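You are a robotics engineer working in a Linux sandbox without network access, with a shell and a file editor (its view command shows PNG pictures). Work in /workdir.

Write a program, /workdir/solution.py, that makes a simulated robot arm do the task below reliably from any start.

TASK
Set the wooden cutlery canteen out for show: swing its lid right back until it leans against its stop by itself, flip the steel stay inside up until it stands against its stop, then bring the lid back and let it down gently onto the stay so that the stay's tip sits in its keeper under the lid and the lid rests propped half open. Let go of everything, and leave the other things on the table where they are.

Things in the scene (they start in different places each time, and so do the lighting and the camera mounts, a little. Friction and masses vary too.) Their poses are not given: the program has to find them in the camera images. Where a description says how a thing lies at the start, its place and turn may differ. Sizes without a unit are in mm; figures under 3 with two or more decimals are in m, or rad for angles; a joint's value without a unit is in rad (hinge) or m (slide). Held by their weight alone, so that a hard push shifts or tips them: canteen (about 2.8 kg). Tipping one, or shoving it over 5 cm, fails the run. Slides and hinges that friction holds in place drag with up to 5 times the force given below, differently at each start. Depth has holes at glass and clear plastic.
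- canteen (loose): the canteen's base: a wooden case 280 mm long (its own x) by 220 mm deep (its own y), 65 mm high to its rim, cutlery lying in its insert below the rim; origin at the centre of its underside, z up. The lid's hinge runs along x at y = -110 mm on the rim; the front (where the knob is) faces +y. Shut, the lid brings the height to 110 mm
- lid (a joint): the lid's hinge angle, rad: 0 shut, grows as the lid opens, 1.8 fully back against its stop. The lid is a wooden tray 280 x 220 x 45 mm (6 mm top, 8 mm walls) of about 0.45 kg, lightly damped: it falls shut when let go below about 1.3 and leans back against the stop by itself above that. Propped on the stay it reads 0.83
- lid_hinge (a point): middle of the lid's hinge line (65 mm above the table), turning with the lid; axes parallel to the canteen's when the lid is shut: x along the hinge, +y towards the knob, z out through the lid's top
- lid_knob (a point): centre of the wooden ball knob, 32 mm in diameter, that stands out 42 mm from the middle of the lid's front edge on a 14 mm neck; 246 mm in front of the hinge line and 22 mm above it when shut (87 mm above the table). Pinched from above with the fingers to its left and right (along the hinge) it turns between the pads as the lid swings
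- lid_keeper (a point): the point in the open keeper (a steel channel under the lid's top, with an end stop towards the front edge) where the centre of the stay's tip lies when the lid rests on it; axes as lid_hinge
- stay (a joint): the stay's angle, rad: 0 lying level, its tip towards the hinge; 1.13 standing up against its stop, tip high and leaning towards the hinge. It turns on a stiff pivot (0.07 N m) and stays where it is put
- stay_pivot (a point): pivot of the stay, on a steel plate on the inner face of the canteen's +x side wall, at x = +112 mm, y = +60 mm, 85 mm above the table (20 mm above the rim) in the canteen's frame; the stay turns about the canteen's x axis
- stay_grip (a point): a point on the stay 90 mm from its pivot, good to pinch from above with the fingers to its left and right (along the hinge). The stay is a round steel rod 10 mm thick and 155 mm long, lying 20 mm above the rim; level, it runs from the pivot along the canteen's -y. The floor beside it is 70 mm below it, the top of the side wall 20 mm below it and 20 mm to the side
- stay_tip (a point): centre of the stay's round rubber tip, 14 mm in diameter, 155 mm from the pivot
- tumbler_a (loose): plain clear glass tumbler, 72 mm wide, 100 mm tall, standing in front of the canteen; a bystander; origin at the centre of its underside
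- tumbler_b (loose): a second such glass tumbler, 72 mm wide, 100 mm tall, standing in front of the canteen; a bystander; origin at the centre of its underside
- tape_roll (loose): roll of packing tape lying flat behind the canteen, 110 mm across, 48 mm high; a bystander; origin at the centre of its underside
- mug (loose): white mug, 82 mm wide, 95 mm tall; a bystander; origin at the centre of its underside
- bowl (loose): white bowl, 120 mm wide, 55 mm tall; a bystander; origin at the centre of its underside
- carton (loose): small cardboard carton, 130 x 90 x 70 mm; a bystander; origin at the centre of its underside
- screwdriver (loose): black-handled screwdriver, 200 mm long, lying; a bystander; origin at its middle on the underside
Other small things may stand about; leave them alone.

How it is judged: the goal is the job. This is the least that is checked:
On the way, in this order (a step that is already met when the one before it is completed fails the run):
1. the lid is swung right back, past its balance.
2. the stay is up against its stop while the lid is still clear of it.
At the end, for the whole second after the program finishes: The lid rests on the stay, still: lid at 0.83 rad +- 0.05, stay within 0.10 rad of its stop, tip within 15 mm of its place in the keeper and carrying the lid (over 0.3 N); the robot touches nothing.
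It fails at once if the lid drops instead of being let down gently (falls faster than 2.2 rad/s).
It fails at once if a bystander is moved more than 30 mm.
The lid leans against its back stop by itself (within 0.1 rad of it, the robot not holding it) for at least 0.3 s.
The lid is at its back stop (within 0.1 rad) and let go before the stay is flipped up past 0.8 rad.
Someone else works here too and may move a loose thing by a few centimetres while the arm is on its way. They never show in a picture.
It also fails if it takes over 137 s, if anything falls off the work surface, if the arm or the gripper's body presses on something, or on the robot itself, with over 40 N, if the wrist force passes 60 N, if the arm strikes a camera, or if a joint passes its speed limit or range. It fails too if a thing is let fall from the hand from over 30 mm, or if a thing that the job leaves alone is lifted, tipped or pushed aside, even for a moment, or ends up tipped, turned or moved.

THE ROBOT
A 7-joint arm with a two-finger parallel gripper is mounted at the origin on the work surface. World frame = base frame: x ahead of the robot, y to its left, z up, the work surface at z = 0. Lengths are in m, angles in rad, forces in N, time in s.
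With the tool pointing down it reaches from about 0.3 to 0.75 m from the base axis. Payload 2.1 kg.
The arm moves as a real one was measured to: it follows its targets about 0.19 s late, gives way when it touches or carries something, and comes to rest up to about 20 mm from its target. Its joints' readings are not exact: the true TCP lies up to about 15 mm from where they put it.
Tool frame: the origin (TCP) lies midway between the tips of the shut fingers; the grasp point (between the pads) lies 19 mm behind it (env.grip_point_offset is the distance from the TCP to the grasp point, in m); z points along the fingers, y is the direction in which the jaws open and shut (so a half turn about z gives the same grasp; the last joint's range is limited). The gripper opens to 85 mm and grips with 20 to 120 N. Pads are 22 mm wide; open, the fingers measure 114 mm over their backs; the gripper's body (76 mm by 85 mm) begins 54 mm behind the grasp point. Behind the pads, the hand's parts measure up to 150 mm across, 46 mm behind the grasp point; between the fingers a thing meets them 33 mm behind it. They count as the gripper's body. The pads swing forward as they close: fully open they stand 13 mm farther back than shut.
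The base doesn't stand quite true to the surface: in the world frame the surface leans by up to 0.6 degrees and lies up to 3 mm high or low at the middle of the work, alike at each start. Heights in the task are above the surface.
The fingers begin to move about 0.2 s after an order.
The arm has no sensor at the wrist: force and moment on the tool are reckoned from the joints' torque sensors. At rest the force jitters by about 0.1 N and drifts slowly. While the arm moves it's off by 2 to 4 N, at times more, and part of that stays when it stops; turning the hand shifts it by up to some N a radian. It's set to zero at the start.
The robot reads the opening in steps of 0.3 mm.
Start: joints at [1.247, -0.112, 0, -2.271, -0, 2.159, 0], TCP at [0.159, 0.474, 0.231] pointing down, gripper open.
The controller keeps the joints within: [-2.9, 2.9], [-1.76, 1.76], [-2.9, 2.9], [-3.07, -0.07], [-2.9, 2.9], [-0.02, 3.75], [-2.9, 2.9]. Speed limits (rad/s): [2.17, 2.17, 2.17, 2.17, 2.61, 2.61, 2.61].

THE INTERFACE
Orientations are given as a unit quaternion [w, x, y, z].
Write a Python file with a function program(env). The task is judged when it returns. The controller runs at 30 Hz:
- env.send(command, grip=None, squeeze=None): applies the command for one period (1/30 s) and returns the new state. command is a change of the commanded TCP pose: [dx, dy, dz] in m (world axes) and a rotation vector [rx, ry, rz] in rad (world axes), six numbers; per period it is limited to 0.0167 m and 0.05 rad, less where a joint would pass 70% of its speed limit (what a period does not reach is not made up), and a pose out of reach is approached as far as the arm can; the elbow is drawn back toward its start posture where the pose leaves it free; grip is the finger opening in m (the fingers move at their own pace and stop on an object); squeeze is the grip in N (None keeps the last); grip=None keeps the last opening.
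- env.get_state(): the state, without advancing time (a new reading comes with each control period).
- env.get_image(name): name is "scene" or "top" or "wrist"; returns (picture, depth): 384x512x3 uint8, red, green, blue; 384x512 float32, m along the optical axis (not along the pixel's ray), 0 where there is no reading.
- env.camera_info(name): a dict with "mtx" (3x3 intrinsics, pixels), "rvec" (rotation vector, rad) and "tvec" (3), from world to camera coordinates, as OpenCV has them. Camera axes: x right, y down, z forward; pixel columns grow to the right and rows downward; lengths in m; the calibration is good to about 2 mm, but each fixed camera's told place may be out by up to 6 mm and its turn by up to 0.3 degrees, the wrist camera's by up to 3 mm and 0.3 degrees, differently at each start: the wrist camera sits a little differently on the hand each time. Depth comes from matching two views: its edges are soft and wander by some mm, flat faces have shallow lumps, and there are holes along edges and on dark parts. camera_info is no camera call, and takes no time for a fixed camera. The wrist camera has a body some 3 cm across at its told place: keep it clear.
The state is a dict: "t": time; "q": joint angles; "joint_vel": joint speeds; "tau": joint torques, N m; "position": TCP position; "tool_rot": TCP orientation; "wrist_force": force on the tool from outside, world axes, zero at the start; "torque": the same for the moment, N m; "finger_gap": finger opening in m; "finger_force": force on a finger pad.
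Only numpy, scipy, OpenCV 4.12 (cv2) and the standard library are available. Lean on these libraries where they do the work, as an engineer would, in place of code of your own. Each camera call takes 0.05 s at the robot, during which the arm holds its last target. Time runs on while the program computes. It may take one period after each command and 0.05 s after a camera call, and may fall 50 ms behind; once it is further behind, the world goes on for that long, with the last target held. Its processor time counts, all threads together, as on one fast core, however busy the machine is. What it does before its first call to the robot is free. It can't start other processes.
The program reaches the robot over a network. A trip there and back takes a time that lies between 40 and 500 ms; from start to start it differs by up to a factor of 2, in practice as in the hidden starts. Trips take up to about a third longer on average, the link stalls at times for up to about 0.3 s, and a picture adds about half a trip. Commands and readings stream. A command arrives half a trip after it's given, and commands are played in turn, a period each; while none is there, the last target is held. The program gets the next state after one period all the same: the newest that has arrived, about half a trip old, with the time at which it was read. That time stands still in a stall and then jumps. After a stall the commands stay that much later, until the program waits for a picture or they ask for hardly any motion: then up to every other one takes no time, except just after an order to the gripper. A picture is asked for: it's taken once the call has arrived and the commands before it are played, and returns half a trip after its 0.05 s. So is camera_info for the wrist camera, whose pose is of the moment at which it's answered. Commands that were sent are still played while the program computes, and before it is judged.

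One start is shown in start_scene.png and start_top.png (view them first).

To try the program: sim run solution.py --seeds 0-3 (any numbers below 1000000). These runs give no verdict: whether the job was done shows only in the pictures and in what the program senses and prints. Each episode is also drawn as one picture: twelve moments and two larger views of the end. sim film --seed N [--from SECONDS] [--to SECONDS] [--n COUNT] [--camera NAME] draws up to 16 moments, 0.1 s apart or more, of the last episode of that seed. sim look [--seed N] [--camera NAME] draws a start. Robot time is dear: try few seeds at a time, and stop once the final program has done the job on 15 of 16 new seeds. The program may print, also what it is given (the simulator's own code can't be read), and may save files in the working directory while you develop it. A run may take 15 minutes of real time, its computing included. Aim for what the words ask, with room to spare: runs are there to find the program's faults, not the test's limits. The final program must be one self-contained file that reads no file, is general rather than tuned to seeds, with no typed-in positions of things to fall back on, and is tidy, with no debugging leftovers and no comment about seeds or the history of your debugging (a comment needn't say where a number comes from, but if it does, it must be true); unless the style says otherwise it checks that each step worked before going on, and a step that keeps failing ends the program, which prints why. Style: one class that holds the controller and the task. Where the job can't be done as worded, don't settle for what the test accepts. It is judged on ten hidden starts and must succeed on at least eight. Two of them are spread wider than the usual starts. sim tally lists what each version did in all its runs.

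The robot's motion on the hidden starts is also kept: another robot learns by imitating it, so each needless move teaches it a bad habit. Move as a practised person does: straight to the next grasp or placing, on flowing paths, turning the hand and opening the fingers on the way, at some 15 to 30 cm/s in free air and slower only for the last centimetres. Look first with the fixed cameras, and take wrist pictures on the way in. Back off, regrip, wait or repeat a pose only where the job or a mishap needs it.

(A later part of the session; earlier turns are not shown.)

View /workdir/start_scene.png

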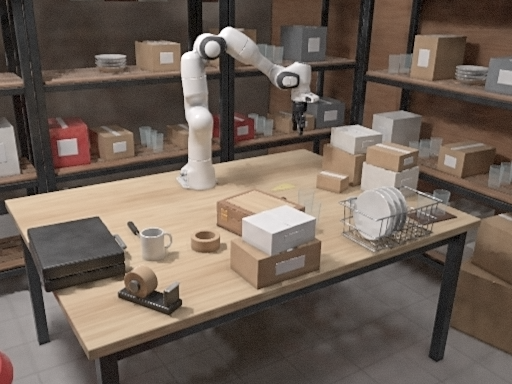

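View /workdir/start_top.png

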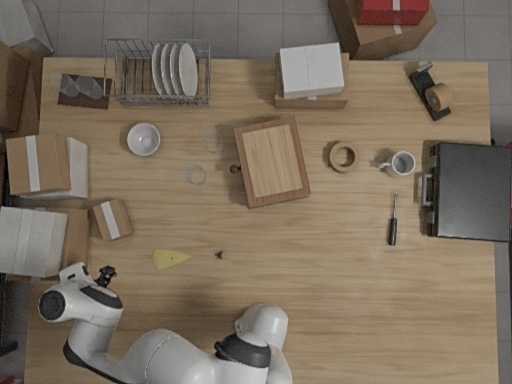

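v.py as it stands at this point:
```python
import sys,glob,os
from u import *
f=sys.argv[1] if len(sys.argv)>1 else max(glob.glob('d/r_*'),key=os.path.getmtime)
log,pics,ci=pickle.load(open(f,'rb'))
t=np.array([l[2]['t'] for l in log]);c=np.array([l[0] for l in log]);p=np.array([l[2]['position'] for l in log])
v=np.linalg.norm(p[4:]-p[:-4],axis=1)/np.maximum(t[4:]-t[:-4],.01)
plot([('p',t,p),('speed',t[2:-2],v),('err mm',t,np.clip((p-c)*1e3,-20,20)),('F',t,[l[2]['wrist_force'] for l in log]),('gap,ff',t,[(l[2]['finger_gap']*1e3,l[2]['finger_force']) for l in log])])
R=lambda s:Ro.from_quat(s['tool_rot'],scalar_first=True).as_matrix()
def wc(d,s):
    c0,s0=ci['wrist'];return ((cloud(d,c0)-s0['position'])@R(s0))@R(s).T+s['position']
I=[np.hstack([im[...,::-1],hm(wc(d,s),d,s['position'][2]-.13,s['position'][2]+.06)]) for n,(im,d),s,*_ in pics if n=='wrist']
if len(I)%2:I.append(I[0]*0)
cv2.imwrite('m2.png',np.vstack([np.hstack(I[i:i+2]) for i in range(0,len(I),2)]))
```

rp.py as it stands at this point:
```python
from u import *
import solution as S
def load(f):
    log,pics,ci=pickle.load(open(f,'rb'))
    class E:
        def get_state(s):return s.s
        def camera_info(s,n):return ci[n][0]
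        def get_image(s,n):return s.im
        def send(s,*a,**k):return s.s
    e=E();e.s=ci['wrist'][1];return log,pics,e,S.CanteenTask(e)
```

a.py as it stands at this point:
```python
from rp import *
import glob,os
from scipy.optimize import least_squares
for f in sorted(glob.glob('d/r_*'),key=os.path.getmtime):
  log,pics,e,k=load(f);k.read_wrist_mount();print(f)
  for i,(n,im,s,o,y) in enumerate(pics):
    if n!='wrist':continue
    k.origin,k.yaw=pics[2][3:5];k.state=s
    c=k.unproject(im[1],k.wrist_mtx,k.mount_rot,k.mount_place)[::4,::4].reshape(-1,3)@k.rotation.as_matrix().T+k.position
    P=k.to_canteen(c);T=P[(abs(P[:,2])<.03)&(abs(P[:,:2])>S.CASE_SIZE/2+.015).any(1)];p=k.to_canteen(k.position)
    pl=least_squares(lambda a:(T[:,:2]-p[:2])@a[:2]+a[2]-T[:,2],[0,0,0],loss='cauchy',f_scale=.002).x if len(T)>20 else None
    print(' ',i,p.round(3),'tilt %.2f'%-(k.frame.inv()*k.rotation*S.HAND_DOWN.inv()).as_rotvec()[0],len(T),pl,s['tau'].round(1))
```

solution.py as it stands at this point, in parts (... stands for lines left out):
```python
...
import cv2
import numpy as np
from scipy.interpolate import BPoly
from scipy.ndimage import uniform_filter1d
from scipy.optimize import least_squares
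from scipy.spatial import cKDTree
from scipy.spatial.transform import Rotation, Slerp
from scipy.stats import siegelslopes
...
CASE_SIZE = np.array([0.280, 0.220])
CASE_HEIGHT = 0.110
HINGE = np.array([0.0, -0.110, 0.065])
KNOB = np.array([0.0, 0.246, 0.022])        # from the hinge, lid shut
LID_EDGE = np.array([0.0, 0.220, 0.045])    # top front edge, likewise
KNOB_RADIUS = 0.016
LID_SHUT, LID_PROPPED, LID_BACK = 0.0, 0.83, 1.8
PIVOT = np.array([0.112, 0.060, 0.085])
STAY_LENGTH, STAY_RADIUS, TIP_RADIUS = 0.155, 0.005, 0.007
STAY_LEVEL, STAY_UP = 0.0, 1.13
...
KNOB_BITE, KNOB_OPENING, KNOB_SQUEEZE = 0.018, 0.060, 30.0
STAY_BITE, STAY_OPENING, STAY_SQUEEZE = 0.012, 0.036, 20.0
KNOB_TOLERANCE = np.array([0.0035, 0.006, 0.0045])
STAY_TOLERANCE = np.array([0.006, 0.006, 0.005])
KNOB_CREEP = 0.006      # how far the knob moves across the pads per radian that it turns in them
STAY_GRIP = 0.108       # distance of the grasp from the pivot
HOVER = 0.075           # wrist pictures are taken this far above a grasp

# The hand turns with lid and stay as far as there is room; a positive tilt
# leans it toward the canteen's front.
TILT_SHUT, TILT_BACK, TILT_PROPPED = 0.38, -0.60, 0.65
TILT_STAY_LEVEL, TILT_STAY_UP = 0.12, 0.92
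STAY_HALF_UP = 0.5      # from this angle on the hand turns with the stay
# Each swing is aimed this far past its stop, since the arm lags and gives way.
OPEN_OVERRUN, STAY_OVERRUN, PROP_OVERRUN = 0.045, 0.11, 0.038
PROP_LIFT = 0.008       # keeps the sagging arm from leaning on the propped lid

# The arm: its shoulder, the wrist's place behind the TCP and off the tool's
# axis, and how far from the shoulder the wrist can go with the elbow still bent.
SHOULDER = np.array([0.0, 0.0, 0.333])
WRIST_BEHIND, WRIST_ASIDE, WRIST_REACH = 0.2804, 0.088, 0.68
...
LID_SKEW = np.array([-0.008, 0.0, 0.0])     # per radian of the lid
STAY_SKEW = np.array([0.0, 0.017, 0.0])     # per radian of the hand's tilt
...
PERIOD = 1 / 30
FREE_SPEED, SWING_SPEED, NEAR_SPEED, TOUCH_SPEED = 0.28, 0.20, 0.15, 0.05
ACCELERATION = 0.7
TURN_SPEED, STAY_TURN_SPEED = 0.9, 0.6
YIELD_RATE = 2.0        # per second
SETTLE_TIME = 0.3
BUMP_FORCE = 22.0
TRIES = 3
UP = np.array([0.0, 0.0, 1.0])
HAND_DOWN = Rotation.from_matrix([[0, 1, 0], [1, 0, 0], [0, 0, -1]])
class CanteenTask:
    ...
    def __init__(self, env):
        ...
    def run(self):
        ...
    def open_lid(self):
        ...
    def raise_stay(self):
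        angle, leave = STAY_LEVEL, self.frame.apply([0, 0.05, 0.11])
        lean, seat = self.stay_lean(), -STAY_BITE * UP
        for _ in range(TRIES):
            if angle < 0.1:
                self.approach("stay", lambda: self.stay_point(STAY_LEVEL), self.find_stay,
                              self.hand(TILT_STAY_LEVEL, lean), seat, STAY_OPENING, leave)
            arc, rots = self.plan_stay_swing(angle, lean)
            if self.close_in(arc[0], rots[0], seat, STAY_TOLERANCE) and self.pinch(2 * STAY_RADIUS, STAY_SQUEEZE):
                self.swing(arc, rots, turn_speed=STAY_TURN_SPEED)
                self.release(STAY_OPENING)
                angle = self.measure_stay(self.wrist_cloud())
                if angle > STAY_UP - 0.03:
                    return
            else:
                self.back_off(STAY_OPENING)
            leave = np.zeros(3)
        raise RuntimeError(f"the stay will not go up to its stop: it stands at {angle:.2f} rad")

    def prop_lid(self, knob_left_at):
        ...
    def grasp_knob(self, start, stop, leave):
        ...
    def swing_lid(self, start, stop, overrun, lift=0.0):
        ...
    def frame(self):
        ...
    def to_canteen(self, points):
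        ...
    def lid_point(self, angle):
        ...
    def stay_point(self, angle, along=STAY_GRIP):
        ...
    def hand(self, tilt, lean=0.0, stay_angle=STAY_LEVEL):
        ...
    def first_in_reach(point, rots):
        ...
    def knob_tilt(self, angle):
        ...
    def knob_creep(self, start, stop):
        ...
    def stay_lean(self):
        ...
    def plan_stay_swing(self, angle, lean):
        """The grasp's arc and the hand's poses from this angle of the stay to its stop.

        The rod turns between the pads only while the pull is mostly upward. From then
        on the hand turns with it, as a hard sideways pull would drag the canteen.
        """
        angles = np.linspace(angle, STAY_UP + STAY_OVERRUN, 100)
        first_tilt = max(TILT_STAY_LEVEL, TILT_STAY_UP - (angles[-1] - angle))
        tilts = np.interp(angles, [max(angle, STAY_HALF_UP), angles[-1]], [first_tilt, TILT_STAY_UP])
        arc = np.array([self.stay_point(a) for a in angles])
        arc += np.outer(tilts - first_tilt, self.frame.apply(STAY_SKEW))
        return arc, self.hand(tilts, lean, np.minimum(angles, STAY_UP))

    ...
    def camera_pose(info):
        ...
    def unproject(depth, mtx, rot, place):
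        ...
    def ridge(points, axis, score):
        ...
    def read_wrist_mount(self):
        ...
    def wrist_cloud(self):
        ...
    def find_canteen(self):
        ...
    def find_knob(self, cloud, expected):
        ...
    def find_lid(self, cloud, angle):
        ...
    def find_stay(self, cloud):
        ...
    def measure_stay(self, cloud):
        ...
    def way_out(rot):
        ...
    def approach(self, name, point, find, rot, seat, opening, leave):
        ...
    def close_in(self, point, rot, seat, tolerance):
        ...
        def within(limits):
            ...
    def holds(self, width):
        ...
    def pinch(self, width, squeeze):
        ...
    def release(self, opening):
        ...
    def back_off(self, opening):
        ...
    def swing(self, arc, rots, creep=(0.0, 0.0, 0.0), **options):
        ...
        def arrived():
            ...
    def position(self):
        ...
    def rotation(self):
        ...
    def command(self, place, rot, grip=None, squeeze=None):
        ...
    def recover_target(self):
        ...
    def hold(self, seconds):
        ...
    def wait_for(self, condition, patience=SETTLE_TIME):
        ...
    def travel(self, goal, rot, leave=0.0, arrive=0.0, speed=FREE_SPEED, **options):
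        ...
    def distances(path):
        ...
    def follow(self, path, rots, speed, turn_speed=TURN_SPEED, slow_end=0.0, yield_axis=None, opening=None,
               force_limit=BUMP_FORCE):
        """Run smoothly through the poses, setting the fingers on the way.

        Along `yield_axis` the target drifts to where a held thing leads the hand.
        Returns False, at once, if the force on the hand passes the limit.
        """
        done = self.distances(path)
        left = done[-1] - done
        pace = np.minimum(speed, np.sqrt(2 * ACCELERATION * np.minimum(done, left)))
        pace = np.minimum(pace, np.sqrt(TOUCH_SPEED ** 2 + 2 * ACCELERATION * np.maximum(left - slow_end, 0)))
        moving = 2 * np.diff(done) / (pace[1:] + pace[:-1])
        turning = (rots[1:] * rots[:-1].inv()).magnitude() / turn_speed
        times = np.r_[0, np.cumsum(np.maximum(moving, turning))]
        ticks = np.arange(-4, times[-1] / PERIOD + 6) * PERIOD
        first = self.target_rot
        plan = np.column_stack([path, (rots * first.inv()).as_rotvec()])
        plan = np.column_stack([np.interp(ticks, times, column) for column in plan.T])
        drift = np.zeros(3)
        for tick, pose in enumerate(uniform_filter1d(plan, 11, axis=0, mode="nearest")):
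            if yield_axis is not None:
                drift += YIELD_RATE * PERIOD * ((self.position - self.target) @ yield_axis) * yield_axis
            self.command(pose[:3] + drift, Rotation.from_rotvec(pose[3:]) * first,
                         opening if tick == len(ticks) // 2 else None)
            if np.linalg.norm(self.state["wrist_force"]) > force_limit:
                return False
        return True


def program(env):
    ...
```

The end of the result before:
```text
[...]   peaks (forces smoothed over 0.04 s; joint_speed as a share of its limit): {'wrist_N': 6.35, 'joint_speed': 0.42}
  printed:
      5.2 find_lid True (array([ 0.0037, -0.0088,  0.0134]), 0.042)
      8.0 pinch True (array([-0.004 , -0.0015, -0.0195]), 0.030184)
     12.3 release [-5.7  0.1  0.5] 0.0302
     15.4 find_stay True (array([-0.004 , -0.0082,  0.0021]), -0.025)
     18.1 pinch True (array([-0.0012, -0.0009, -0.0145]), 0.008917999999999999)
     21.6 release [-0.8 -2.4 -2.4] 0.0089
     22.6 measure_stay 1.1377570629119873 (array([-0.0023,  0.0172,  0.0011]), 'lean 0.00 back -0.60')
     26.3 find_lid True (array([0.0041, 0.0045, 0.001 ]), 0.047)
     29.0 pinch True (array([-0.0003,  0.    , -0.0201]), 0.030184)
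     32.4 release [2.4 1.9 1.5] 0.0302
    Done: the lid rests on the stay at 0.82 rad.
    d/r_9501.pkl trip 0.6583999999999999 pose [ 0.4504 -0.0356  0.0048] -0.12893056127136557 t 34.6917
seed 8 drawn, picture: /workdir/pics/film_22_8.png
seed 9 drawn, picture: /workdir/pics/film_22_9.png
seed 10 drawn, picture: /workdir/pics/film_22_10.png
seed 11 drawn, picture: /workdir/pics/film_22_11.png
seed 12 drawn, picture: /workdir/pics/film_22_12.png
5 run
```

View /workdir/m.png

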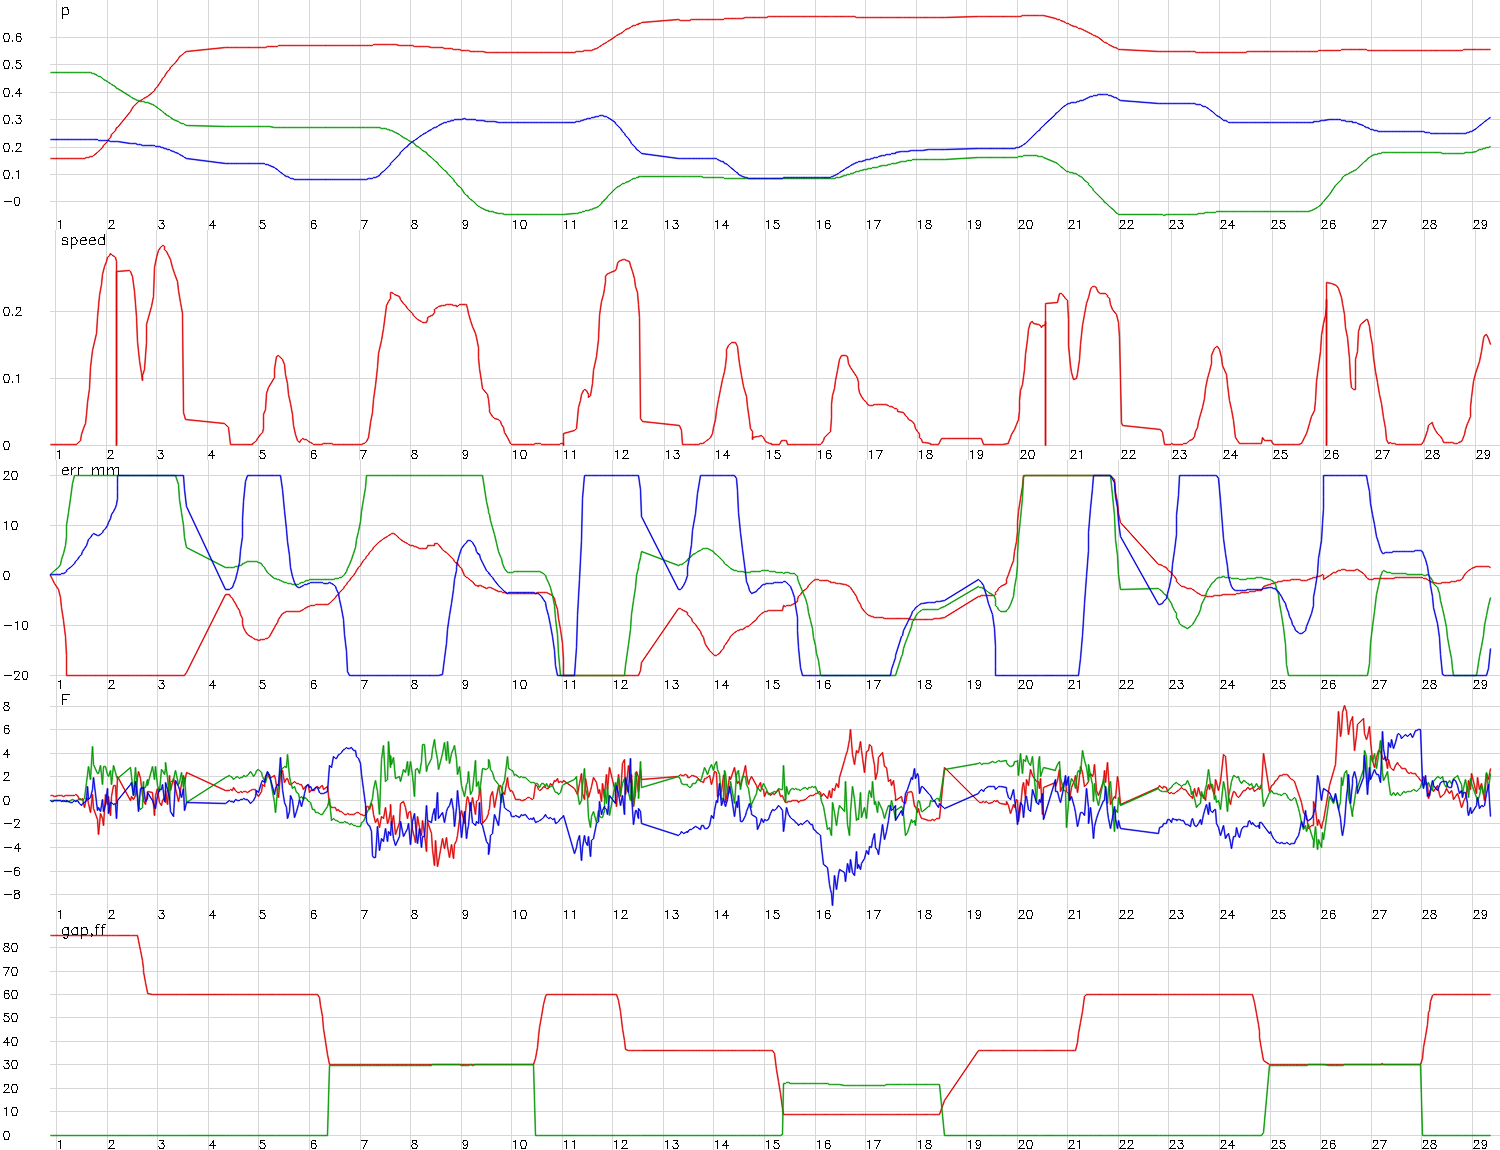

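```bash
cd /workdir; python3 - <<'E'
s=open('solution.py').read()
def rep(a,b):
    global s
    assert s.count(a)==1,a;s=s.replace(a,b)
rep("= 0.12, 0.92","= 0.10, 0.97");rep("STAY_HALF_UP = 0.5 ","STAY_HALF_UP = 0.58")
rep("0.045, 0.11, 0.038","0.045, 0.06, 0.038")
rep("turns with the stay\n","turns with the stay\nSTAY_LAG = 0.12         # the least extra turn of the hand, for a stay that lags\n")
rep("TILT_STAY_UP - (angles[-1] - angle))","TILT_STAY_UP - (angles[-1] - angle) - STAY_LAG)")
rep("turn_speed=STAY_TURN_SPEED)","turn_speed=STAY_TURN_SPEED, squeeze=2 * STAY_SQUEEZE)")
rep("               force_limit=BUMP_FORCE):","               squeeze=None, force_limit=BUMP_FORCE):")
rep('''            self.command(pose[:3] + drift, Rotation.from_rotvec(pose[3:]) * first,
                         opening if tick == len(ticks) // 2 else None)
''','''            fingers = (opening, squeeze) if tick == len(ticks) // 3 else ()
            self.command(pose[:3] + drift, Rotation.from_rotvec(pose[3:]) * first, *fingers)
''')
rep("on the hand turns with it, as a hard sideways pull would drag the canteen.","on the hand's own turn drives it, as a sideways pull would drag the canteen.")
open('solution.py','w').write(s)
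E
cat solution.py harness.txt > dev.py; sim run dev.py --seeds 8-11; python3 v.py d/r_8683.pkl
```

View /workdir/m.png

```text
seed 8: ran (31.47 s, 0.2 s of it while the program computed)
  peaks (forces smoothed over 0.04 s; joint_speed as a share of its limit): {'wrist_N': 8.78, 'joint_speed': 0.43}
  printed:
      4.2 find_lid True (array([ 0.0053, -0.0004,  0.0156]), 0.022)
      6.4 pinch True (array([-0.0013,  0.0009, -0.0201]), 0.030184)
     10.5 release [ 1.2  1.  -1.3] 0.0302
     13.3 find_stay True (array([-0.0037, -0.0046, -0.0003]), -0.014)
     15.3 pinch True (array([ 0.0004,  0.0006, -0.0135]), 0.008917999999999999)
     18.6 release [ 0.2 -0.5  3.3] 0.0079
     19.2 measure_stay 1.1083219051361084 (array([-0.0074,  0.017 ,  0.0039]), 'lean 0.15 back -0.60')
     22.8 find_lid True (array([0.005 , 0.0083, 0.0023]), 0.061)
     25.0 pinch True (array([ 0.0009,  0.0006, -0.0203]), 0.030184)
     28.0 release [3.3 2.4 4.4] 0.0302
    Done: the lid rests on the stay at 0.83 rad.
    d/r_30583.pkl trip 0.42500000000000004 pose [0.5487 0.1407 0.0069] 0.006897421525347905 t 29.9667
seed 9: ran (35.93 s, 0.17 s of it while the program computed)
  peaks (forces smoothed over 0.04 s; joint_speed as a share of its limit): {'wrist_N': 8.01, 'joint_speed': 0.39}
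  printed:
      5.1 find_lid True (array([-0.0004, -0.0078,  0.0107]), -0.01)
      7.7 pinch True (array([-0.0028, -0.0015, -0.0191]), 0.030527)
     12.0 release [-5.4 -1.4  0.7] 0.0302
     15.1 find_stay True (array([-0.0062, -0.0062,  0.0016]), -0.013)
     17.8 pinch True (array([-0.001 , -0.0016, -0.0137]), 0.009261)
     21.2 release [ 3.2 -2.7 -4.3] 0.0082
     22.2 measure_stay 1.1354336738586426 (array([0.0006, 0.0194, 0.0015]), 'lean 0.00 back -0.60')
     26.0 find_lid True (array([0.0067, 0.01  , 0.0017]), 0.058)
     28.9 pinch True (array([-0.0015, -0.0031, -0.0201]), 0.030184)
     32.1 release [ 2.2  0.7 -4.5] 0.0302
    Done: the lid rests on the stay at 0.83 rad.
    d/r_8683.pkl trip 0.5334000000000001 pose [ 0.4405 -0.1088  0.0037] -0.03317315739418915 t 34.3333
seed 10: ran (37.29 s, 0.19 s of it while the program computed)
  peaks (forces smoothed over 0.04 s; joint_speed as a share of its limit): {'wrist_N': 6.52, 'joint_speed': 0.39}
  printed:
      5.3 find_lid True (array([ 0.0041, -0.0058,  0.0118]), 0.044)
      8.1 pinch True (array([-0.0033, -0.0008, -0.0202]), 0.030184)
     12.5 release [-4.3 -0.8  1.2] 0.0302
     15.6 find_stay True (array([-0.0051, -0.0061,  0.0031]), -0.026)
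     18.2 pinch True (array([ 0.002 ,  0.0004, -0.0153]), 0.008917999999999999)
     21.8 release [ 2.4 -3.9 -0. ] 0.0082
     22.9 measure_stay 1.136725664138794 (array([0.0018, 0.0152, 0.0013]), 'lean 0.00 back -0.60')
     26.8 find_lid True (array([0.0111, 0.0054, 0.0021]), 0.054)
     29.8 pinch True (array([-0.0002, -0.0017, -0.0172]), 0.030184)
     33.2 release [ 2.7 -1.7 -3.1] 0.0302
    Done: the lid rests on the stay at 0.83 rad.
    d/r_25058.pkl trip 0.6333 pose [0.586  0.0181 0.0054] 0.1542437267612538 t 35.675
seed 11: ran (32.25 s, 0.19 s of it while the program computed)
  peaks (forces smoothed over 0.04 s; joint_speed as a share of its limit): {'wrist_N': 8.4, 'joint_speed': 0.42}
  printed:
      4.1 find_lid True (array([ 0.0135, -0.0017,  0.0111]), 0.022)
      6.5 pinch True (array([-0.0021, -0.0004, -0.0188]), 0.030184)
     10.6 release [-4.2 -2.8  3. ] 0.0302
     13.4 find_stay True (array([-0.0053, -0.0064,  0.0014]), -0.015)
     15.6 pinch True (array([-0.0009, -0.0015, -0.0143]), 0.008917999999999999)
     19.0 release [ 3.5 -2.4  0.7] 0.0082
     19.8 measure_stay 1.1052221059799194 (array([-0.0034,  0.017 ,  0.0014]), 'lean 0.00 back -0.60')
     23.4 find_lid True (array([0.0054, 0.0102, 0.0015]), 0.059)
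     25.7 pinch True (array([ 0.0005, -0.0013, -0.0199]), 0.030527)
     28.7 release [ 1.5 -1.6  5.7] 0.0302
    Done: the lid rests on the stay at 0.83 rad.
    d/r_13289.pkl trip 0.3583 pose [0.481  0.079  0.0055] 0.07644532220546067 t 30.725
seed 8 drawn, picture: /workdir/pics/film_26_8.png
seed 9 drawn, picture: /workdir/pics/film_26_9.png
seed 10 drawn, picture: /workdir/pics/film_26_10.png
seed 11 drawn, picture: /workdir/pics/film_26_11.png
4 run
```

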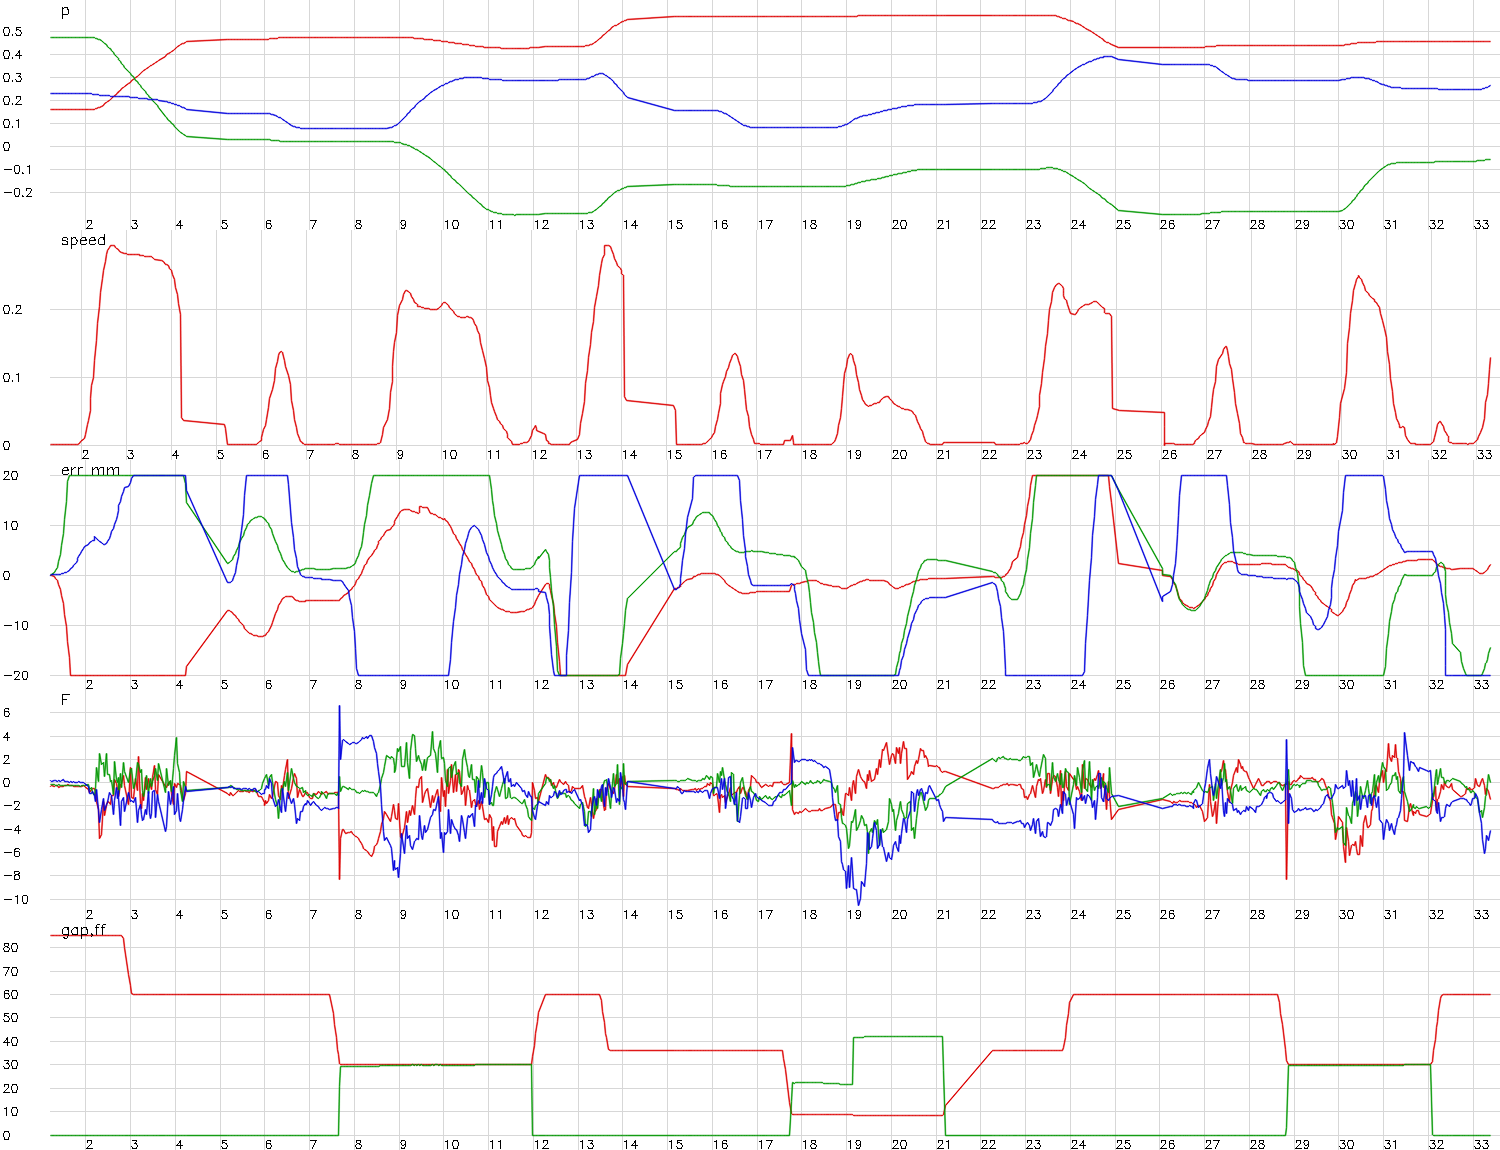

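```bash
cd /workdir; sed -i 's|len(ticks) // 3|len(ticks) // 2|; s|STAY_HALF_UP = 0.58|STAY_HALF_UP = 0.62|; s|0.045, 0.06, 0.038|0.045, 0.08, 0.04|; s|= 0.10, 0.97|= 0.10, 1.00|; s|^STAY_LAG = 0.12|STAY_LAG = 0.15|' solution.py
cat solution.py harness.txt > dev.py; sim run dev.py --seeds 8;  sim run dev.py --seeds 11-14; cp $(ls -t pics/film_*_13.png|head -1) m.png
```

View /workdir/m.png

```text
seed 8: ran (31.52 s, 0.15 s of it while the program computed)
  peaks (forces smoothed over 0.04 s; joint_speed as a share of its limit): {'wrist_N': 7.18, 'joint_speed': 0.43}
  printed:
      4.2 find_lid True (array([ 0.0053, -0.0004,  0.0156]), 0.022)
      6.4 pinch True (array([-0.0013,  0.0009, -0.0202]), 0.030184)
     10.5 release [ 0.5  1.7 -0.6] 0.0302
     13.3 find_stay True (array([-0.0038, -0.0041,  0.0001]), -0.017)
     15.4 pinch True (array([ 0.0005,  0.0002, -0.0133]), 0.008917999999999999)
     18.7 release [ 0.6 -0.3  3.7] 0.0079
     19.2 measure_stay 1.1369411945343018 (array([-0.0053,  0.0143,  0.0035]), 'lean 0.15 back -0.60')
     22.9 find_lid True (array([0.0063, 0.0066, 0.0023]), 0.057)
     25.0 pinch True (array([ 0.0007,  0.0005, -0.0203]), 0.030184)
     28.1 release [2.7 0.6 4.9] 0.0302
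    Done: the lid rests on the stay at 0.82 rad.
    d/r_30583.pkl trip 0.42500000000000004 pose [0.5514 0.139  0.0069] -0.00036227312033124126 t 30.0833
seed 8 drawn, picture: /workdir/pics/film_27_8.png
1 run
seed 11: ran (32.26 s, 0.13 s of it while the program computed)
  peaks (forces smoothed over 0.04 s; joint_speed as a share of its limit): {'wrist_N': 7.62, 'joint_speed': 0.42}
  printed:
      4.1 find_lid True (array([ 0.0135, -0.0017,  0.0111]), 0.022)
      6.5 pinch True (array([-0.0021, -0.0004, -0.0188]), 0.030184)
     10.6 release [-4.1 -2.5  3.3] 0.0302
     13.4 find_stay True (array([-0.0052, -0.0066,  0.0013]), -0.016)
     15.7 pinch True (array([-0.0009, -0.0015, -0.0142]), 0.008917999999999999)
     19.2 release [ 2.5 -0.3  2.6] 0.0082
     19.9 measure_stay 1.1407957077026367 (array([-0.0017,  0.0147,  0.0018]), 'lean 0.00 back -0.60')
     23.5 find_lid True (array([0.0061, 0.0082, 0.0017]), 0.054)
     25.7 pinch True (array([ 0.0005, -0.0012, -0.02  ]), 0.030527)
     28.7 release [ 1.7 -0.5  5.5] 0.0302
    Done: the lid rests on the stay at 0.82 rad.
    d/r_13289.pkl trip 0.3583 pose [0.483  0.0772 0.0055] 0.07089779796607955 t 30.7333
seed 12: ran (36.82 s, 0.17 s of it while the program computed)
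  peaks (forces smoothed over 0.04 s; joint_speed as a share of its limit): {'wrist_N': 6.52, 'joint_speed': 0.42}
  printed:
      5.2 find_lid True (array([ 0.0037, -0.0088,  0.0134]), 0.042)
      8.0 pinch True (array([-0.004 , -0.0015, -0.0195]), 0.030184)
     12.3 release [-5.7  0.1  0.5] 0.0302
     15.4 find_stay True (array([-0.0042, -0.0078,  0.0019]), -0.026)
     18.1 pinch True (array([-0.001 , -0.0009, -0.0145]), 0.008917999999999999)
     21.7 release [ 1.6 -0.4  1.2] 0.0079
     22.7 measure_stay 1.1404224634170532 (array([-0.0007,  0.0159,  0.0003]), 'lean 0.00 back -0.60')
     26.5 find_lid True (array([0.005 , 0.0029, 0.0011]), 0.043)
     29.4 pinch True (array([-0.0003,  0.0001, -0.0201]), 0.030184)
     32.8 release [2.9 1.2 1.6] 0.0302
    Done: the lid rests on the stay at 0.82 rad.
    d/r_9501.pkl trip 0.6583999999999999 pose [ 0.452  -0.0375  0.0049] -0.13377088122508402 t 35.1333
seed 13: ran (32.69 s, 0.19 s of it while the program computed)
  peaks (forces smoothed over 0.04 s; joint_speed as a share of its limit): {'wrist_N': 6.89, 'joint_speed': 0.41}
  printed:
      4.4 find_lid True (array([-0.0016, -0.0043,  0.0111]), 0.004)
      6.7 pinch True (array([-0.0027, -0.0017, -0.0201]), 0.030527)
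     10.9 release [-0.3 -1.2  1.8] 0.0302
     13.5 find_stay True (array([-0.0068, -0.0075,  0.0022]), -0.02)
     15.8 pinch True (array([-0.0008, -0.0025, -0.0137]), 0.008917999999999999)
     19.2 release [ 5.2 -3.4  0.5] 0.0082
     19.9 measure_stay 1.1370741128921509 (array([0.0014, 0.0157, 0.0015]), 'lean 0.00 back -0.60')
     23.6 find_lid True (array([0.0071, 0.0056, 0.0023]), 0.06)
     26.0 pinch True (array([-0.0004, -0.0028, -0.0193]), 0.030527)
     29.1 release [-0.9 -2.4  3.1] 0.0302
    Done: the lid rests on the stay at 0.83 rad.
    d/r_6688.pkl trip 0.39169999999999994 pose [ 0.4921 -0.0718  0.0048] 0.05231600716434212 t 31.1583
seed 14: ran (36.31 s, 0.14 s of it while the program computed)
  peaks (forces smoothed over 0.04 s; joint_speed as a share of its limit): {'wrist_N': 12.74, 'joint_speed': 0.68}
  printed:
      4.6 find_lid True (array([ 0.0011, -0.0075,  0.0098]), 0.039)
      7.1 pinch True (array([-0.0031, -0.0001, -0.0186]), 0.030527)
     11.4 release [-1.5  0.9  1.8] 0.0302
     14.3 find_stay True (array([0.0141, 0.0217, 0.0035]), 0.197)
     16.7 pinch True (array([-0.0006, -0.0028, -0.0139]), 0.008917999999999999)
     20.3 release [ 2.7 -5.3 -0.6] 0.0082
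     21.1 measure_stay 1.1381926536560059 (array([ 0.0053,  0.0172, -0.0019]), 'lean 0.00 back -0.40')
     24.7 find_lid True (array([0.0592, 0.0048, 0.0019]), 0.058)
     26.7 find_lid True (array([ 0.0005, -0.0008,  0.001 ]), -0.009)
     29.3 pinch True (array([ 0.0013, -0.0033, -0.0199]), 0.030527)
     32.5 release [-1.1  1.1 -0.4] 0.0302
    Done: the lid rests on the stay at 0.82 rad.
    d/r_18524.pkl trip 0.44170000000000004 pose [ 0.4625 -0.1082  0.0071] 0.5529154230756601 t 34.7167
seed 11 drawn, picture: /workdir/pics/film_31_11.png
seed 12 drawn, picture: /workdir/pics/film_31_12.png
seed 13 drawn, picture: /workdir/pics/film_31_13.png
seed 14 drawn, picture: /workdir/pics/film_31_14.png
4 run
```

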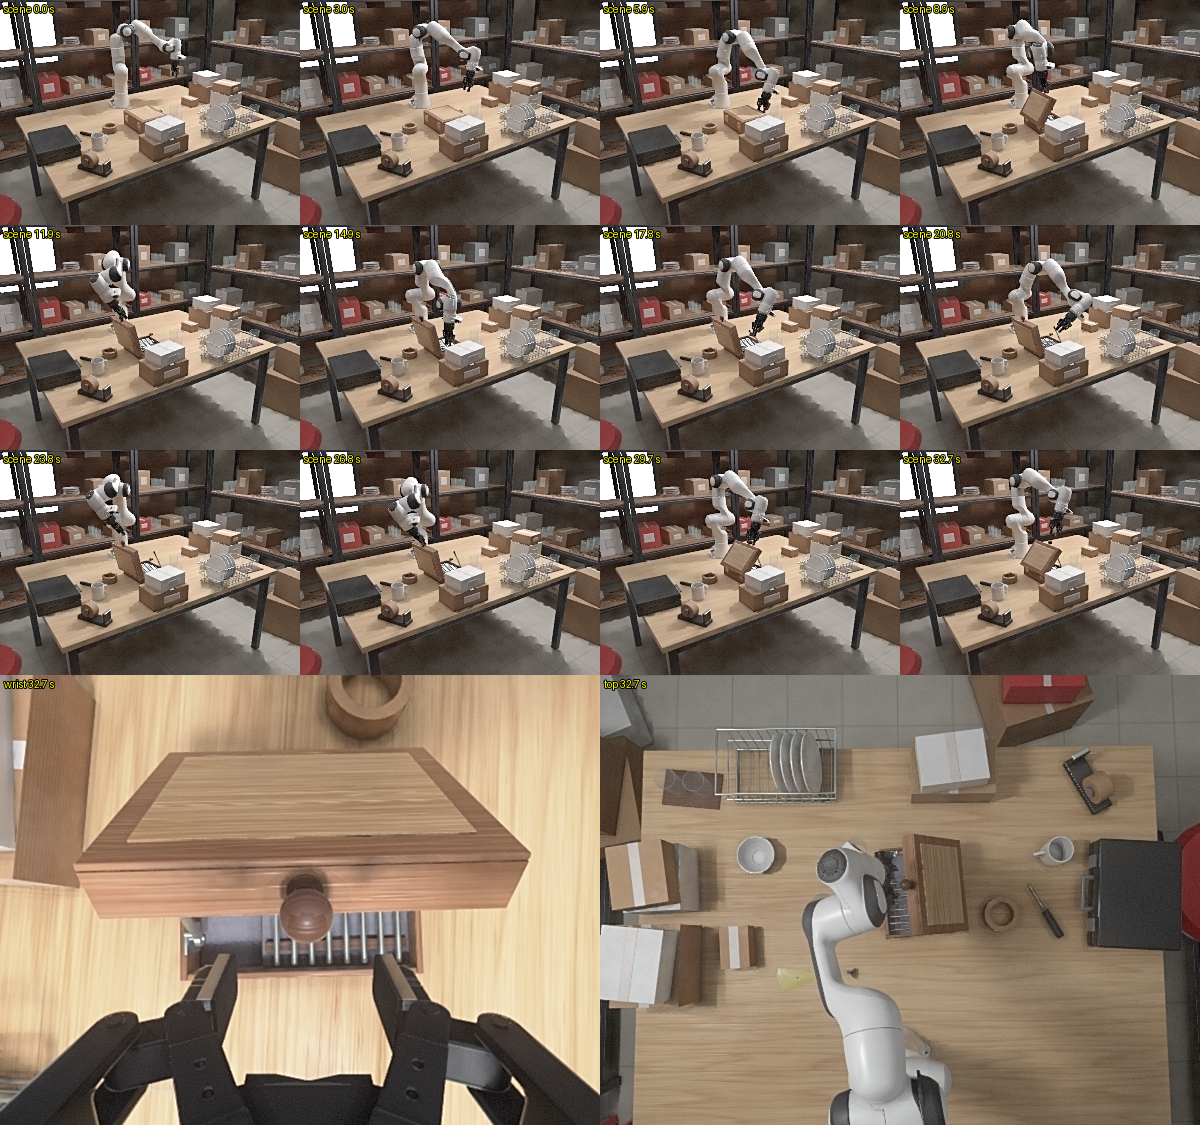

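```bash
cd /workdir; cat > a.py <<'E'
from rp import *
log,pics,e,k=load('d/r_18524.pkl');k.origin,k.yaw=pics[2][3:5];print(k.origin,k.yaw)
for l in log[::3]:
  s=l[2]
  if 9.8<s['t']<14.5:
    k.state=s;print(s['t'],k.to_canteen(l[0]).round(3),k.to_canteen(s['position']).round(3),(k.frame.inv()*k.rotation*S.HAND_DOWN.inv()).as_rotvec().round(2),s['wrist_force'].round(1),round(s['finger_gap'],3),s['q'].round(2),s['joint_vel'].round(1))
E
python3 a.py
```

```text
[ 0.4725 -0.1114  0.0098] 0.3066616272603033
9.8417 [-0.013 -0.18   0.282] [-0.016 -0.078  0.29 ] [ 0.31 -0.   -0.02] [ 0.6  1.4 -2.1] 0.03 [-0.06  0.06 -0.44 -1.87  0.24  1.7  -2.42] [-0.5  0.7 -0.   0.9  0.4 -0.7 -0.6]
9.9 [-0.014 -0.184  0.281] [-0.017 -0.089  0.291] [ 0.33  0.   -0.02] [-2.7  2.7 -3.9] 0.03 [-0.09  0.1  -0.44 -1.82  0.27  1.66 -2.45] [-0.5  0.7 -0.   0.9  0.4 -0.7 -0.5]
10.0 [-0.014 -0.187  0.28 ] [-0.017 -0.109  0.292] [ 0.37  0.   -0.02] [-0.   4.1  0. ] 0.03 [-0.14  0.18 -0.44 -1.72  0.31  1.59 -2.5 ] [-0.5  0.8  0.   1.   0.4 -0.7 -0.4]
10.1333 [-0.015 -0.189  0.279] [-0.019 -0.135  0.291] [ 0.42  0.   -0.02] [-1.5 -0.8  0.4] 0.03 [-0.22  0.28 -0.43 -1.6   0.35  1.51 -2.55] [-0.6  0.7  0.1  0.9  0.3 -0.6 -0.3]
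10.2583 [-0.016 -0.19   0.279] [-0.019 -0.155  0.288] [ 0.45  0.   -0.02] [-0.6 -0.   2. ] 0.03 [-0.29  0.37 -0.41 -1.49  0.38  1.44 -2.58] [-0.5  0.6  0.2  0.8  0.2 -0.4 -0.2]
10.35 [-0.017 -0.19   0.279] [-0.02  -0.165  0.285] [ 0.47  0.01 -0.02] [-2.  -1.5  1. ] 0.03 [-0.33  0.42 -0.39 -1.42  0.39  1.41 -2.59] [-0.4  0.5  0.2  0.6  0.1 -0.3 -0.1]
10.45 [-0.017 -0.19   0.279] [-0.02  -0.174  0.283] [ 0.48  0.01 -0.02] [-0.6 -0.3  1.3] 0.03 [-0.37  0.45 -0.36 -1.37  0.4   1.38 -2.59] [-0.3  0.3  0.2  0.5  0.  -0.2 -0. ]
10.55 [-0.017 -0.19   0.279] [-0.02  -0.18   0.281] [ 0.49  0.01 -0.02] [-1.6 -1.1  2.7] 0.03 [-0.4   0.48 -0.34 -1.33  0.4   1.36 -2.59] [-0.3  0.2  0.2  0.3 -0.  -0.2 -0. ]
10.65 [-0.017 -0.19   0.279] [-0.02  -0.183  0.28 ] [ 0.5   0.01 -0.02] [-1.7  0.4  1.8] 0.03 [-0.43  0.5  -0.32 -1.3   0.4   1.34 -2.59] [-0.2  0.2  0.2  0.2 -0.  -0.1 -0. ]
10.75 [-0.017 -0.19   0.279] [-0.02  -0.186  0.279] [ 0.51  0.01 -0.02] [-2.6  0.1  0.9] 0.03 [-0.45  0.51 -0.3  -1.28  0.4   1.33 -2.59] [-0.2  0.1  0.2  0.2 -0.  -0.1  0. ]
10.85 [-0.017 -0.19   0.279] [-0.02  -0.186  0.279] [ 0.52  0.01 -0.02] [-3.1  2.2  1. ] 0.03 [-0.47  0.52 -0.28 -1.27  0.4   1.32 -2.59] [-0.2  0.   0.2  0.1  0.  -0.1  0. ]
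10.95 [-0.017 -0.19   0.279] [-0.02  -0.186  0.279] [ 0.53  0.   -0.01] [-1.9  2.9  1.9] 0.03 [-0.48  0.53 -0.26 -1.27  0.4   1.32 -2.59] [-0.1  0.   0.2  0.  -0.  -0.   0. ]
11.0583 [-0.017 -0.19   0.279] [-0.02  -0.186  0.279] [ 0.53  0.   -0.01] [-2.4  3.1  1.2] 0.03 [-0.5   0.53 -0.24 -1.26  0.39  1.32 -2.59] [-0.1 -0.   0.2  0.  -0.1 -0.   0. ]
11.1333 [-0.017 -0.19   0.279] [-0.02  -0.186  0.279] [ 0.53  0.   -0.01] [-2.4  2.7  0.7] 0.03 [-0.51  0.53 -0.23 -1.26  0.39  1.32 -2.59] [-0.1  0.   0.2  0.  -0.1  0.   0. ]
11.2333 [-0.017 -0.19   0.279] [-0.02  -0.186  0.279] [ 0.53  0.   -0.01] [-1.9  2.1 -0.2] 0.03 [-0.52  0.53 -0.21 -1.26  0.38  1.32 -2.59] [-0.1 -0.   0.2  0.  -0.1  0.   0. ]
11.3167 [-0.017 -0.19   0.279] [-0.02  -0.186  0.279] [ 0.53  0.   -0.01] [-1.4  1.8 -0.5] 0.03 [-0.53  0.53 -0.2  -1.26  0.38  1.32 -2.58] [-0.1  0.   0.2  0.  -0.1 -0.   0. ]
11.4 [-0.017 -0.19   0.279] [-0.019 -0.185  0.279] [ 0.54  0.   -0.01] [-0.1  2.6 -1.6] 0.038 [-0.54  0.53 -0.19 -1.26  0.37  1.32 -2.58] [-0.1  0.   0.2  0.  -0.   0.  -0. ]
11.5083 [-0.016 -0.19   0.28 ] [-0.018 -0.184  0.278] [ 0.54 -0.   -0.  ] [-0.2  1.4  0.1] 0.055 [-0.55  0.53 -0.17 -1.26  0.37  1.32 -2.58] [-0.1  0.   0.1  0.  -0.   0.   0. ]
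11.55 [-0.016 -0.188  0.283] [-0.017 -0.183  0.278] [ 0.54 -0.    0.  ] [-0.6 -0.   0. ] 0.059 [-0.55  0.53 -0.16 -1.26  0.37  1.32 -2.58] [-0.1  0.   0.1  0.  -0.1 -0.   0. ]
11.6417 [-0.015 -0.183  0.29 ] [-0.017 -0.183  0.278] [0.54 0.   0.  ] [ 0.2  0.9 -0.4] 0.06 [-0.56  0.53 -0.15 -1.26  0.36  1.32 -2.58] [-0.1 -0.   0.1  0.  -0.1  0.   0. ]
11.85 [-0.011 -0.174  0.3  ] [-0.017 -0.183  0.278] [0.54 0.   0.01] [ 0.5  0.4 -1.7] 0.06 [-0.58  0.53 -0.13 -1.25  0.35  1.32 -2.58] [-0.1 -0.   0.1  0.  -0.   0.   0. ]
11.9167 [-0.002 -0.159  0.306] [-0.017 -0.183  0.278] [0.54 0.   0.01] [ 0.2  0.5 -1.6] 0.06 [-0.58  0.53 -0.12 -1.25  0.35  1.32 -2.57] [-0.1  0.   0.1  0.  -0.  -0.   0. ]
12.0167 [ 0.011 -0.141  0.307] [-0.018 -0.183  0.278] [0.54 0.   0.01] [ 0.1  0.5 -1.8] 0.06 [-0.59  0.53 -0.11 -1.25  0.34  1.32 -2.57] [-0.1 -0.   0.1  0.  -0.   0.   0. ]
12.1167 [ 0.027 -0.122  0.299] [-0.018 -0.183  0.278] [0.54 0.   0.01] [ 0.4  1.  -1.7] 0.06 [-0.6   0.53 -0.1  -1.25  0.34  1.32 -2.57] [-0.1  0.   0.1  0.  -0.   0.   0. ]
12.2333 [ 0.043 -0.106  0.284] [-0.017 -0.183  0.278] [0.54 0.   0.01] [ 0.2  1.1 -2.1] 0.06 [-0.6   0.53 -0.09 -1.25  0.34  1.32 -2.57] [-0.1 -0.   0.1  0.  -0.1  0.   0. ]
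12.3417 [ 0.058 -0.092  0.266] [-0.016 -0.184  0.279] [0.53 0.   0.01] [-0.7  0.2 -1.7] 0.06 [-0.61  0.53 -0.08 -1.25  0.33  1.32 -2.56] [-0.  -0.   0.1 -0.  -0.1  0.1  0.1]
12.4417 [ 0.073 -0.08   0.245] [-0.012 -0.183  0.283] [0.52 0.   0.01] [ 0.3  0.1 -1.2] 0.06 [-0.61  0.52 -0.06 -1.25  0.32  1.33 -2.55] [-0.  -0.2  0.2 -0.1 -0.1  0.2  0.2]
12.55 [ 0.086 -0.069  0.223] [-0.005 -0.179  0.292] [ 0.48 -0.    0.  ] [ 0.  -0.4 -6.1] 0.06 [-0.6   0.48 -0.05 -1.28  0.3   1.37 -2.53] [ 0.1 -0.4  0.2 -0.4 -0.3  0.4  0.3]
12.6167 [ 0.096 -0.061  0.201] [-0.002 -0.174  0.296] [0.45 0.   0.  ] [-3.7 -4.7 -3. ] 0.06 [-0.59  0.45 -0.04 -1.32  0.28  1.4  -2.51] [ 0.2 -0.6  0.1 -0.6 -0.3  0.5  0.3]
12.7167 [ 0.104 -0.055  0.181] [ 0.007 -0.162  0.3  ] [0.4  0.01 0.  ] [-6.4 -2.5 -0.4] 0.06 [-0.56  0.39 -0.02 -1.39  0.25  1.46 -2.48] [ 0.3 -0.6  0.2 -0.8 -0.3  0.8  0.4]
12.7917 [ 0.109 -0.051  0.165] [ 0.017 -0.15   0.301] [0.35 0.01 0.  ] [-8.5 -4.3  8. ] 0.06 [-0.54  0.34 -0.01 -1.46  0.22  1.52 -2.44] [ 0.4 -0.6  0.2 -0.9 -0.4  0.8  0.5]
12.8917 [ 0.111 -0.05   0.155] [ 0.032 -0.133  0.302] [ 0.27  0.02 -0.  ] [-5.9 -2.3  8.1] 0.06 [-0.49  0.28  0.01 -1.54  0.18  1.61 -2.38] [ 0.4 -0.6  0.2 -0.9 -0.4  1.   0.6]
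13.0417 [ 0.112 -0.049  0.15 ] [ 0.065 -0.101  0.279] [ 0.18 -0.    0.  ] [1.1 2.  1. ] 0.059 [-0.42  0.22  0.05 -1.69  0.13  1.79 -2.29] [ 0.5 -0.2  0.2 -0.9 -0.4  1.2  0.7]
13.1167 [ 0.112 -0.049  0.148] [ 0.079 -0.086  0.258] [0.14 0.   0.  ] [0.2 1.9 0.7] 0.049 [-0.39  0.21  0.06 -1.75  0.1   1.88 -2.24] [ 0.5 -0.   0.2 -0.8 -0.5  1.2  0.7]
13.25 [ 0.112 -0.049  0.148] [ 0.096 -0.066  0.221] [0.06 0.01 0.  ] [ 0.7  3.  -2.1] 0.036 [-0.33  0.21  0.08 -1.86  0.03  2.03 -2.15] [ 0.4  0.   0.1 -0.7 -0.6  1.   0.7]
13.35 [ 0.112 -0.049  0.148] [ 0.102 -0.056  0.197] [0.   0.01 0.  ] [-0.3  3.6 -1.3] 0.036 [-0.3   0.22  0.08 -1.92 -0.03  2.12 -2.09] [ 0.3  0.1  0.  -0.5 -0.5  0.8  0.6]
13.4583 [ 0.112 -0.049  0.148] [ 0.107 -0.048  0.177] [-0.04  0.01  0.  ] [ 0.4  1.4 -1.6] 0.036 [-0.27  0.23  0.08 -1.96 -0.08  2.2  -2.03] [ 0.2  0.1 -0.  -0.3 -0.4  0.6  0.4]
14.3417 [ 0.112 -0.049  0.148] [ 0.11  -0.044  0.146] [-0.07  0.01  0.  ] [ 0.9  1.8 -1.3] 0.036 [-0.24  0.26  0.07 -2.   -0.12  2.28 -1.98] [ 0.  0. -0.  0.  0.  0. -0.]
14.4417 [ 0.113 -0.048  0.148] [ 0.11  -0.044  0.146] [-0.07  0.01  0.  ] [ 1.1  1.8 -1.5] 0.036 [-0.24  0.26  0.07 -2.   -0.12  2.28 -1.98] [ 0.  0. -0.  0.  0. -0. -0.]
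```

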